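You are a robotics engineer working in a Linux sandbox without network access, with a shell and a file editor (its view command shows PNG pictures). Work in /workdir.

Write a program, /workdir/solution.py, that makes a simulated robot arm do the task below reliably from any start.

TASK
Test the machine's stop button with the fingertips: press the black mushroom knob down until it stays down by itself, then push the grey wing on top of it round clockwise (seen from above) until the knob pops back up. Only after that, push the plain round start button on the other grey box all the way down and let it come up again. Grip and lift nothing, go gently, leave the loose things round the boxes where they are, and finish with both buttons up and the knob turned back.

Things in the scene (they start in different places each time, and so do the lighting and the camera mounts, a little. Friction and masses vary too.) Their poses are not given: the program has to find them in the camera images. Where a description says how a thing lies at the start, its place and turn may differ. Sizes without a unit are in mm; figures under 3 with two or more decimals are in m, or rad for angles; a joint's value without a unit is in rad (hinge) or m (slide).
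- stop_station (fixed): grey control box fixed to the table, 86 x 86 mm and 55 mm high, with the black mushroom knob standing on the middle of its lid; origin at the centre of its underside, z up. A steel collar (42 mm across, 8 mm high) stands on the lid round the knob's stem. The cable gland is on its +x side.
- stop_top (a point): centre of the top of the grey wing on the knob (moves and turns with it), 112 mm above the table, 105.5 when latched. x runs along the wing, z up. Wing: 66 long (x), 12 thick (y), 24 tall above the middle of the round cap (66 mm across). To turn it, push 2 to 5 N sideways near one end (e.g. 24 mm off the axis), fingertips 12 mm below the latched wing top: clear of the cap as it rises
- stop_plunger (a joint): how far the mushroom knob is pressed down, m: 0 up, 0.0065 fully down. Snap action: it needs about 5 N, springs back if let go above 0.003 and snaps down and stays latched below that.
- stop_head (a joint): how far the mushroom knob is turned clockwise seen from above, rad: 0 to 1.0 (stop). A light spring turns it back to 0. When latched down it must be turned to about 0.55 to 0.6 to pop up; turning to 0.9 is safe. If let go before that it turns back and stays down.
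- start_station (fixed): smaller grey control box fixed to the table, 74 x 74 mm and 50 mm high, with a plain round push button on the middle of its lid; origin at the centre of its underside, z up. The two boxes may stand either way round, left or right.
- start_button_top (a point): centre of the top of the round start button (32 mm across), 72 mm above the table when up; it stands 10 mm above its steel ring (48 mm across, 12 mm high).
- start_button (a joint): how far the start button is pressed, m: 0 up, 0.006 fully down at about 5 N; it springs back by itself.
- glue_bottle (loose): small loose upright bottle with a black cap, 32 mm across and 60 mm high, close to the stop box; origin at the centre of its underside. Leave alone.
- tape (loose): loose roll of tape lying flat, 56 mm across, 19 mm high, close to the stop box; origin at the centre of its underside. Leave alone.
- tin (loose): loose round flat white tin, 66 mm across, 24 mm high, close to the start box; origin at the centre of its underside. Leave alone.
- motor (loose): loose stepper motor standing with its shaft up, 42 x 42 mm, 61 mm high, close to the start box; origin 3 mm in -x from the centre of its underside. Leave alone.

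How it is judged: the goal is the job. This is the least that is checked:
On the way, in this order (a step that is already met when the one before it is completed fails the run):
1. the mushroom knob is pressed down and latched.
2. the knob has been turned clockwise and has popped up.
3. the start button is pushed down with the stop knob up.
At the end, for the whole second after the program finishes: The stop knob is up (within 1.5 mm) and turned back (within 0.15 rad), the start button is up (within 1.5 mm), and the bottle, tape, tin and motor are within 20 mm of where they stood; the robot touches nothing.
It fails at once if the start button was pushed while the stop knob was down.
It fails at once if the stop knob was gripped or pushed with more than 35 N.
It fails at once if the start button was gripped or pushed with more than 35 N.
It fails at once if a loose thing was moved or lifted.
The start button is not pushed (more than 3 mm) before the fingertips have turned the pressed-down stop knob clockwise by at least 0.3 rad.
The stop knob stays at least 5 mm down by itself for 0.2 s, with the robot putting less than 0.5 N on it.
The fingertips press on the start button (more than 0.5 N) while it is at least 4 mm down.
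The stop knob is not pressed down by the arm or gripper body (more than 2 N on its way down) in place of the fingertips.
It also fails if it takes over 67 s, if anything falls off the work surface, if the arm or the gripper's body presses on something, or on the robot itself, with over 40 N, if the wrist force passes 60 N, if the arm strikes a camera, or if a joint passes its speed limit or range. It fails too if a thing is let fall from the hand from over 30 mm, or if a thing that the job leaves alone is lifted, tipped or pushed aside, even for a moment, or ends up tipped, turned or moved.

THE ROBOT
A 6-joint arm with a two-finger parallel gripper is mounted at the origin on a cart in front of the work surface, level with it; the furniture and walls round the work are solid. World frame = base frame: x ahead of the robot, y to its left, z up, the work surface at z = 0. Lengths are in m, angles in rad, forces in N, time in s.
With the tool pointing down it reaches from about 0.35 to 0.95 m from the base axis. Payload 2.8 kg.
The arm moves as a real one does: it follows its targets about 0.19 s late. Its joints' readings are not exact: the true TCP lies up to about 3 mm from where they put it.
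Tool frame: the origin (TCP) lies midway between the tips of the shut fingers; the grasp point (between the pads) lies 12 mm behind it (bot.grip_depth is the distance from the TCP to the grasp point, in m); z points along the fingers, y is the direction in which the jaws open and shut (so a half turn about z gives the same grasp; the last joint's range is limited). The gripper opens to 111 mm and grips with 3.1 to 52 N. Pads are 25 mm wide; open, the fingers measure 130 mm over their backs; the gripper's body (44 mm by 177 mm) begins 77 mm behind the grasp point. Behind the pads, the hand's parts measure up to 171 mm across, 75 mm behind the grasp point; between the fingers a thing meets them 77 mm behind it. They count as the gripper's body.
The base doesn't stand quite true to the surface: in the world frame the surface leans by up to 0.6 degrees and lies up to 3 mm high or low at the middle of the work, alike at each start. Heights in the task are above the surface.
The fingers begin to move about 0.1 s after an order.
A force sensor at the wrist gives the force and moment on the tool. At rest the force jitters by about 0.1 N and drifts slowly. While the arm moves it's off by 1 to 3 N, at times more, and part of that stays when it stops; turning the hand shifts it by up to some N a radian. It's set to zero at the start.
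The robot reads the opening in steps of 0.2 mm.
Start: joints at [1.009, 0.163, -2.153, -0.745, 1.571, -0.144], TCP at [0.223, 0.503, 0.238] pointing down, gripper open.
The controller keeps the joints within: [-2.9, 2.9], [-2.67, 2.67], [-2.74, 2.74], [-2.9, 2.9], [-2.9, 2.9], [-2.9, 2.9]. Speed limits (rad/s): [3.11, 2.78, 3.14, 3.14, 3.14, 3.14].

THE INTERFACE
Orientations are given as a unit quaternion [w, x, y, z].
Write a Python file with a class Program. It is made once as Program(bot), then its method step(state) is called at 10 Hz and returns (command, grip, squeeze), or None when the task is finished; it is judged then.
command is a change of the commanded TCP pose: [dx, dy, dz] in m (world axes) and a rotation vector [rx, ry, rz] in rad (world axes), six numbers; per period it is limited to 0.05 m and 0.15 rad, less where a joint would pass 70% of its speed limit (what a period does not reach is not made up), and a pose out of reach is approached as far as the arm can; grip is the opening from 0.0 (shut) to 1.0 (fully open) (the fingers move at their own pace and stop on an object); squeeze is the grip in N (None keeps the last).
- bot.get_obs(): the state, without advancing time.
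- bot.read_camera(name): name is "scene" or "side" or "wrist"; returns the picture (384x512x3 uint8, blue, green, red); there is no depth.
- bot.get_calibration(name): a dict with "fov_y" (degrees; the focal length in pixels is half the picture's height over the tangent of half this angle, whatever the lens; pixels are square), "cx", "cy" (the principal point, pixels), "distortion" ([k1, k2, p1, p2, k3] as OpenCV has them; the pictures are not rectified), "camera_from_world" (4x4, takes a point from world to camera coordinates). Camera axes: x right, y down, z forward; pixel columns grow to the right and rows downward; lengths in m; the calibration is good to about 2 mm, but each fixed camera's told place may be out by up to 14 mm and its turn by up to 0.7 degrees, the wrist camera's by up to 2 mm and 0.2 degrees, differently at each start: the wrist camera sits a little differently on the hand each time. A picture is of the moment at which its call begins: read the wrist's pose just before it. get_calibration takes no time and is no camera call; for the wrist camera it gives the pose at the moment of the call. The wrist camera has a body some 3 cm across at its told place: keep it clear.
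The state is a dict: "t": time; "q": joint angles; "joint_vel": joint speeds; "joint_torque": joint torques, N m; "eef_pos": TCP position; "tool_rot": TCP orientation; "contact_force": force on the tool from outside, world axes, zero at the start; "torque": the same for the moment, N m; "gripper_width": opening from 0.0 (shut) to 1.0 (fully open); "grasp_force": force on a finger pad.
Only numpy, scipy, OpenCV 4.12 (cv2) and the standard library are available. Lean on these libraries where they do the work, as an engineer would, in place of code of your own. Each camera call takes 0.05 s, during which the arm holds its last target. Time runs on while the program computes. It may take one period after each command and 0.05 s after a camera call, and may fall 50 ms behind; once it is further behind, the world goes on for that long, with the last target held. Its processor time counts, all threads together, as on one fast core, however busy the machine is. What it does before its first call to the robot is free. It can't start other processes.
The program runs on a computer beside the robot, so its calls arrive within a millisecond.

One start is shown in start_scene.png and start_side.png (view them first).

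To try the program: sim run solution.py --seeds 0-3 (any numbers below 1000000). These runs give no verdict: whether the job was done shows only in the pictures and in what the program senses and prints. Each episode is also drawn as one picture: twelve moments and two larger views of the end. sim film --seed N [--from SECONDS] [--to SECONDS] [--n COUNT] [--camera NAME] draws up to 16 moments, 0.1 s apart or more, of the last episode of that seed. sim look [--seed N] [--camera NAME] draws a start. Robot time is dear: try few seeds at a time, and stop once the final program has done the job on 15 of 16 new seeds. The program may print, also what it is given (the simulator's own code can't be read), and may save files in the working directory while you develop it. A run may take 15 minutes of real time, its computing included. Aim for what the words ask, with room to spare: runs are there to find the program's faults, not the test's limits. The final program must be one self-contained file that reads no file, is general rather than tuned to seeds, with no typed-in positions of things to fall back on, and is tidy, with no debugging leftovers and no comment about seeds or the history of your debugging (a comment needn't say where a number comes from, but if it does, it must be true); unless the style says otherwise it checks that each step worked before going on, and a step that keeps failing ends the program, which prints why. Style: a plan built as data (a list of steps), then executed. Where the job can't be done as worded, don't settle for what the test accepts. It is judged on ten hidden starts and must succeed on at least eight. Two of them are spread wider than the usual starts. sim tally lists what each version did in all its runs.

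View /workdir/start_scene.png

View /workdir/start_side.png

```bash
cd /workdir; ls -la; sim --help; sim run --help; sim look --help; sim film --help; nproc; python3 -c "import cv2,scipy,numpy;print(cv2.__version__,scipy.__version__,numpy.__version__)"
```

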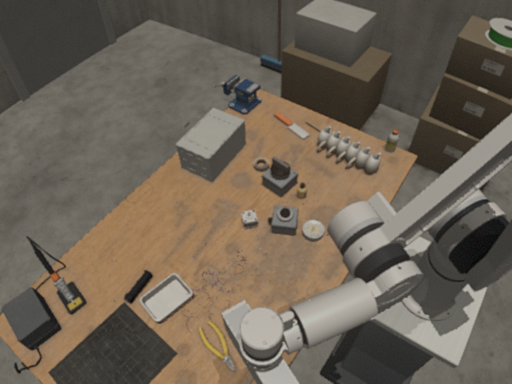

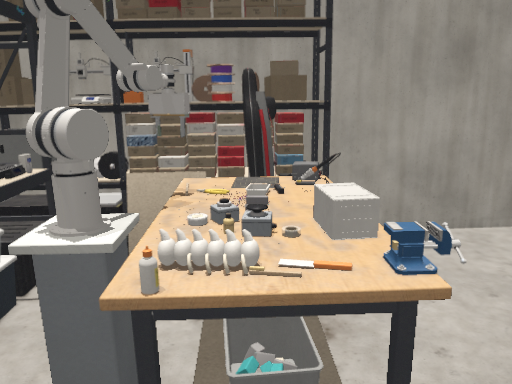

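```text
total 544
drwxr-xr-x  3 agent agent   4096 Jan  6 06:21 .
drwxr-xr-x 23 root  root    4096 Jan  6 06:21 ..
drwxr-xr-x  2 agent agent   4096 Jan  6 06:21 pics
-rw-r--r--  1 agent agent 288355 Jan  1  1970 start_scene.png
-rw-r--r--  1 agent agent 250536 Jan  1  1970 start_side.png
usage: sim [-h] {run,look,film,tally} ...

positional arguments:
  {run,look,film,tally}

options:
  -h, --help            show this help message and exit
usage: sim run [-h] [--seeds SEEDS] [--film] program

positional arguments:
  program

options:
  -h, --help     show this help message and exit
  --seeds SEEDS
  --film
usage: sim look [-h] [--seed SEED] [--camera CAMERA]

options:
  -h, --help       show this help message and exit
  --seed SEED
  --camera CAMERA
usage: sim film [-h] [--seed SEED] [--from START] [--to STOP] [--n N]
                [--camera CAMERA]

options:
  -h, --help       show this help message and exit
  --seed SEED
  --from START
  --to STOP
  --n N
  --camera CAMERA
4
4.12.0 1.16.1 2.3.5
```

```bash
cd /workdir; for s in 1 2 3; do sim look --seed $s; done; sim look --seed 1 --camera wrist; ls -la . pics
```

```text
picture: /workdir/pics/look_1.png
picture: /workdir/pics/look_2.png
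picture: /workdir/pics/look_3.png
picture: /workdir/pics/look_4.png
.:
total 544
drwxr-xr-x  3 agent agent   4096 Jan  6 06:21 .
drwxr-xr-x 23 root  root    4096 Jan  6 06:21 ..
drwxr-xr-x  2 agent agent   4096 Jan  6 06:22 pics
-rw-r--r--  1 agent agent 288355 Jan  1  1970 start_scene.png
-rw-r--r--  1 agent agent 250536 Jan  1  1970 start_side.png

pics:
total 1060
drwxr-xr-x 2 agent agent   4096 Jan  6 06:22 .
drwxr-xr-x 3 agent agent   4096 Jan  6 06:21 ..
-rw-r--r-- 1 agent agent 281113 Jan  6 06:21 look_1.png
-rw-r--r-- 1 agent agent 282761 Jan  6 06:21 look_2.png
-rw-r--r-- 1 agent agent 284637 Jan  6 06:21 look_3.png
-rw-r--r-- 1 agent agent 218852 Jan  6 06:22 look_4.png
```

View /workdir/pics/look_1.png

View /workdir/pics/look_2.png

View /workdir/pics/look_3.png

View /workdir/pics/look_4.png

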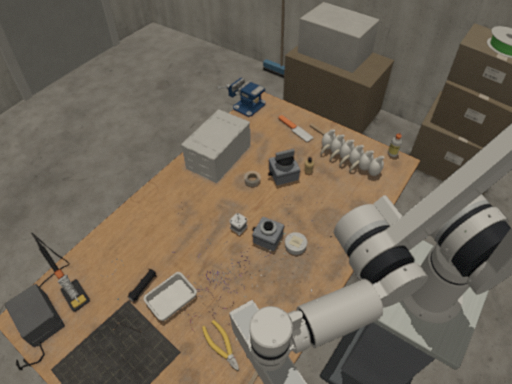

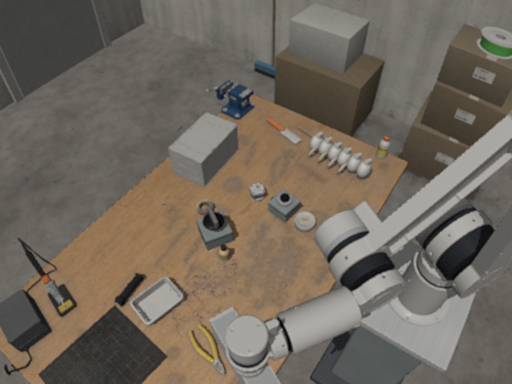

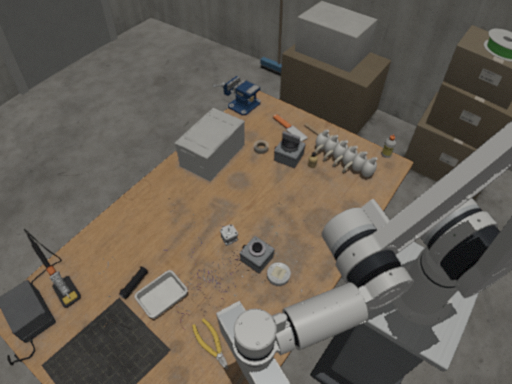

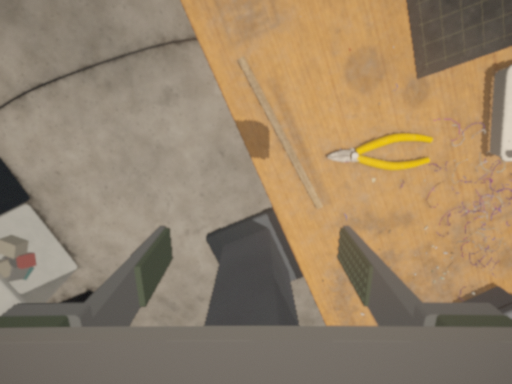

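```bash
cd /workdir; mkdir -p dev; cat > dev/p0.py <<'E'
import numpy as np
np.set_printoptions(precision=4,suppress=True)
from scipy.spatial.transform import Rotation as R
class Program:
    def __init__(s,bot):
        s.bot=bot
        o=bot.get_obs(); print(o, bot.grip_depth, [a for a in dir(bot) if a[0]!='_'])
        q=o['tool_rot']; Rm=R.from_quat(q,scalar_first=True).as_matrix(); print(Rm)
        T=np.eye(4);T[:3,:3]=Rm;T[:3,3]=o['eef_pos']
        for n in ['scene','side','wrist']:
            c=bot.get_calibration(n); print(n,c); W=np.linalg.inv(np.array(c['camera_from_world'])); print(W)
        print(np.linalg.inv(T)@W)
    def step(s,st): return None
E
sim run dev/p0.py --seeds 1
```

```text
seed 1: ran (1.3 s)
  peaks (forces smoothed over 0.04 s; joint_speed as a share of its limit): {'wrist_N': 0.02, 'joint_speed': 0.0}
  printed:
    {'t': 0.0, 'q': array([ 1.0086,  0.1631, -2.1538, -0.7445,  1.5708, -0.1444]), 'joint_vel': array([-0.0005,  0.0007, -0.003 , -0.0004,  0.0034,  0.0024]), 'joint_torque': array([ -0.1245, -22.9867,  16.5748,  -4.3614,   0.0015,   0.0038]), 'eef_pos': array([0.2229, 0.5023, 0.2378]), 'tool_rot': array([ 0.0003,  0.8384,  0.5451, -0.0007]), 'contact_force': array([0., 0., 0.]), 'torque': array([0.0138, 0.0092, 0.0052]), 'grasp_force': 0.0, 'gripper_width': 0.9998377793799567} 0.0115 ['PlanningError', 'get_calibration', 'get_obs', 'grip_depth', 'read_camera']
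    [[ 0.4058  0.914  -0.0009]
     [ 0.914  -0.4058 -0.0014]
     [-0.0016 -0.0002 -1.    ]]
    scene {'fov_y': 51.91409208340201, 'cx': 259.14010445569795, 'cy': 193.73653510130987, 'distortion': array([-0.138,  0.   ,  0.   ,  0.   ,  0.   ]), 'camera_from_world': array([[-0.814 , -0.5808, -0.0091,  0.4976],
           [-0.449 ,  0.6392, -0.6243,  0.2797],
           [ 0.3684, -0.5041, -0.7811,  1.0762],
           [ 0.    ,  0.    ,  0.    ,  1.    ]])}
    [[-0.814  -0.449   0.3684  0.1342]
     [-0.5808  0.6392 -0.5041  0.6527]
     [-0.0091 -0.6243 -0.7811  1.0198]
     [ 0.      0.      0.      1.    ]]
    side {'fov_y': 50.96440108971954, 'cx': 255.63806688755213, 'cy': 193.702467047177, 'distortion': array([-0.0378,  0.    ,  0.    ,  0.    ,  0.    ]), 'camera_from_world': array([[ 0.9997, -0.0191, -0.0175, -0.5449],
           [-0.0214, -0.2319, -0.9725,  0.0866],
           [ 0.0145,  0.9725, -0.2322,  1.3048],
           [ 0.    ,  0.    ,  0.    ,  1.    ]])}
    [[ 0.9997 -0.0214  0.0145  0.5276]
     [-0.0191 -0.2319  0.9725 -1.2593]
     [-0.0175 -0.9725 -0.2322  0.3778]
     [ 0.      0.      0.      1.    ]]
    wrist {'fov_y': 71.32639125916923, 'cx': 256.27335447303113, 'cy': 192.93650911038696, 'distortion': array([0.0173, 0.    , 0.    , 0.    , 0.    ]), 'camera_from_world': array([[ 0.914 , -0.4057, -0.0008,  0.002 ],
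           [-0.3873, -0.8732,  0.2959,  0.4876],
           [-0.1208, -0.2701, -0.9552,  0.5692],
           [ 0.    ,  0.    ,  0.    ,  1.    ]])}
    [[ 0.914  -0.3873 -0.1208  0.2558]
     [-0.4057 -0.8732 -0.2701  0.5803]
     [-0.0008  0.2959 -0.9552  0.3994]
     [ 0.      0.      0.      1.    ]]
    [[ 0.0001 -0.9557 -0.2943  0.0844]
     [ 1.      0.0002 -0.0006 -0.0017]
     [ 0.0006 -0.2943  0.9557 -0.1617]
     [ 0.      0.      0.      1.    ]]
1 run
```

```bash
cd /workdir; cat > dev/bp.py <<'E'
import numpy as np,cv2
W=np.array([[-0.814,-0.449,0.3684,0.1342],[-0.5808,0.6392,-0.5041,0.6527],[-0.0091,-0.6243,-0.7811,1.0198]])
f=192/np.tan(np.radians(51.914/2));K=np.array([[f,0,259.1],[0,f,193.7],[0,0,1]])
for n,p,z in [('stop0',(280,172),.07),('start0',(285,213),.07),('stop1',(284,163),.07),('start1',(268,228),.07),('stop2',(214,222),.07),('start2',(285,199),.07),('stop3',(290,143),.07),('start3',(257,246),.07),('bigbox',(215,135),.1),('bigbox c',(210,178),0),('bigbox c',(243,143),0),('eggs',(325,140),.03),('eggs',(373,165),.03),('tray',(170,297),0),('vise',(245,95),.05)]:
    u=cv2.undistortPoints(np.array([[p]],float),K,np.array([-.138,0,0,0,0]))[0,0]
    d=W[:,:3]@np.r_[u,1];print(n,(W[:,3]+d*(z-W[2,3])/d[2]).round(3))
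E
python3 dev/bp.py
```

```text
stop0 [ 0.579 -0.072  0.07 ]
start0 [0.477 0.055 0.07 ]
stop1 [ 0.59  -0.113  0.07 ]
start1 [0.488 0.128 0.07 ]
stop2 [0.629 0.202 0.07 ]
start2 [0.506 0.011 0.07 ]
stop3 [ 0.625 -0.203  0.07 ]
start3 [0.478 0.195 0.07 ]
bigbox [ 0.84  -0.063  0.1  ]
bigbox c [0.793 0.035 0.   ]
bigbox c [ 0.803 -0.167  0.   ]
eggs [ 0.55  -0.326  0.03 ]
eggs [ 0.353 -0.315  0.03 ]
tray [0.604 0.437 0.   ]
vise [ 0.93 -0.35  0.05]
```

```bash
cd /workdir; mkdir -p data; cat > dev/p1.py <<'E'
import numpy as np,pickle,cv2,time,os
np.set_printoptions(precision=4,suppress=True)
from scipy.spatial.transform import Rotation as R
def down(yaw): return R.from_euler('z',yaw)*R.from_euler('x',np.pi)
class Program:
    def __init__(s,bot):
        s.bot=bot; s.st=bot.get_obs(); s.p=s.st['eef_pos'].copy(); s.r=R.from_quat(s.st['tool_rot'],scalar_first=True); s.g=1.0
        s.shots=[]; s.gen=s.run()
    def move(s,p,yaw,v=0.3):
        p=np.array(p); dp=p-s.p; dr=(down(yaw)*s.r.inv()).as_rotvec()
        n=int(np.ceil(max(np.linalg.norm(dp)/v,np.linalg.norm(dr)/1.0,.2)*15))
        u=np.linspace(0,1,n+1); u=u*u*(3-2*u)
        for d in np.diff(u): yield np.r_[dp*d,dr*d]
        s.p=p; s.r=down(yaw)
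        for i in range(5): yield np.zeros(6)
        print(round(s.st['t'],1),s.st['eef_pos']-p,s.st['contact_force'],s.st['q'])
    def shot(s,n='wrist'):
        c=s.bot.get_calibration(n); im=s.bot.read_camera(n); s.shots.append((n,c,im,s.st))
    def run(s):
        s.shot('scene'); s.shot('side')
        for p in [(.55,.15,.24),(.55,0,.24),(.55,-.15,.24)]:
            yield from s.move(p,0); s.shot()
        s.g=0
        yield from s.move((.57,-.1,.16),0); 
        for i in range(8): yield np.zeros(6)
        s.shot(); s.shot('side'); s.shot('scene')
        k=len(os.listdir('data')); pickle.dump(s.shots,open(f'data/s{k}.pkl','wb'))
    def step(s,st):
        s.st=st
        c=next(s.gen,None)
        return None if c is None else (c,s.g,10)
E
sim run dev/p1.py --seeds 1; sim run dev/p1.py --seeds 2;  sim run dev/p1.py --seeds 3; ls data
cat > dev/show.py <<'E'
import pickle,sys,cv2,numpy as np
s=pickle.load(open(sys.argv[1],'rb'))
ims=[x[2] for x in s if x[0]=='wrist'][:4]
cv2.imwrite('dev/v.png',cv2.resize(np.vstack([np.hstack(ims[:2]),np.hstack(ims[2:])]),None,fx=1.5,fy=1.5,interpolation=cv2.INTER_CUBIC))
E
python3 dev/show.py data/s0.pkl
```

View /workdir/dev/v.png

```text
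seed 1: ran (9.1 s)
  peaks (forces smoothed over 0.04 s; joint_speed as a share of its limit): {'wrist_N': 1.5, 'joint_speed': 0.2}
  printed:
    3.1 [0.0001 0.0008 0.0009] [-0.7516  0.3696  0.0948] [ 0.1283  0.2011 -2.0961 -0.7284  1.5708  0.1277]
    4.5 [0.0002 0.001  0.0004] [-0.6488  0.188  -0.1454] [-0.1425  0.1594 -2.1503 -0.7394  1.5708 -0.1433]
    5.8 [0.0002 0.001  0.001 ] [-0.3714  0.2426  0.1448] [-0.4038  0.2001 -2.0975 -0.7295  1.5708 -0.4047]
    6.8 [ 0.0007 -0.001   0.0017] [-0.2333  0.4115 -0.1501] [-0.3121  0.387  -2.1571 -0.976   1.5708 -0.311 ]
seed 1 drawn, picture: /workdir/pics/film_2_1.png
1 run
seed 2: ran (9.1 s)
  peaks (forces smoothed over 0.04 s; joint_speed as a share of its limit): {'wrist_N': 1.5, 'joint_speed': 0.2}
  printed:
    3.1 [0.0001 0.0007 0.0009] [-0.2011 -0.0205 -0.3966] [ 0.1282  0.2011 -2.0961 -0.7285  1.5707  0.1277]
    4.5 [0.0002 0.001  0.0004] [0.2667 0.1248 0.2874] [-0.1425  0.1594 -2.1503 -0.7394  1.5708 -0.1432]
    5.8 [0.0002 0.0009 0.001 ] [-0.0267 -0.2309  0.2213] [-0.4038  0.2002 -2.0974 -0.7296  1.5708 -0.4048]
    6.8 [ 0.0007 -0.001   0.0017] [ 0.3697 -0.4656  0.2758] [-0.3121  0.387  -2.1571 -0.976   1.5709 -0.3109]
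seed 2 drawn, picture: /workdir/pics/film_3_2.png
1 run
seed 3: ran (9.1 s)
  peaks (forces smoothed over 0.04 s; joint_speed as a share of its limit): {'wrist_N': 1.51, 'joint_speed': 0.2}
  printed:
    3.1 [0.0001 0.0007 0.0009] [-0.2454 -0.5449 -0.3318] [ 0.1282  0.2011 -2.0961 -0.7284  1.5708  0.1277]
    4.5 [0.0002 0.001  0.0004] [-0.3558 -0.2747 -0.1121] [-0.1425  0.1594 -2.1503 -0.7394  1.5708 -0.1432]
    5.8 [0.0002 0.001  0.001 ] [ 0.3084 -0.117  -0.4059] [-0.4038  0.2001 -2.0975 -0.7296  1.5708 -0.4047]
    6.8 [ 0.0007 -0.001   0.0016] [-0.3903 -0.2572 -0.5629] [-0.3121  0.387  -2.1571 -0.976   1.5708 -0.3108]
seed 3 drawn, picture: /workdir/pics/film_4_3.png
1 run
s0.pkl
s1.pkl
s2.pkl
```

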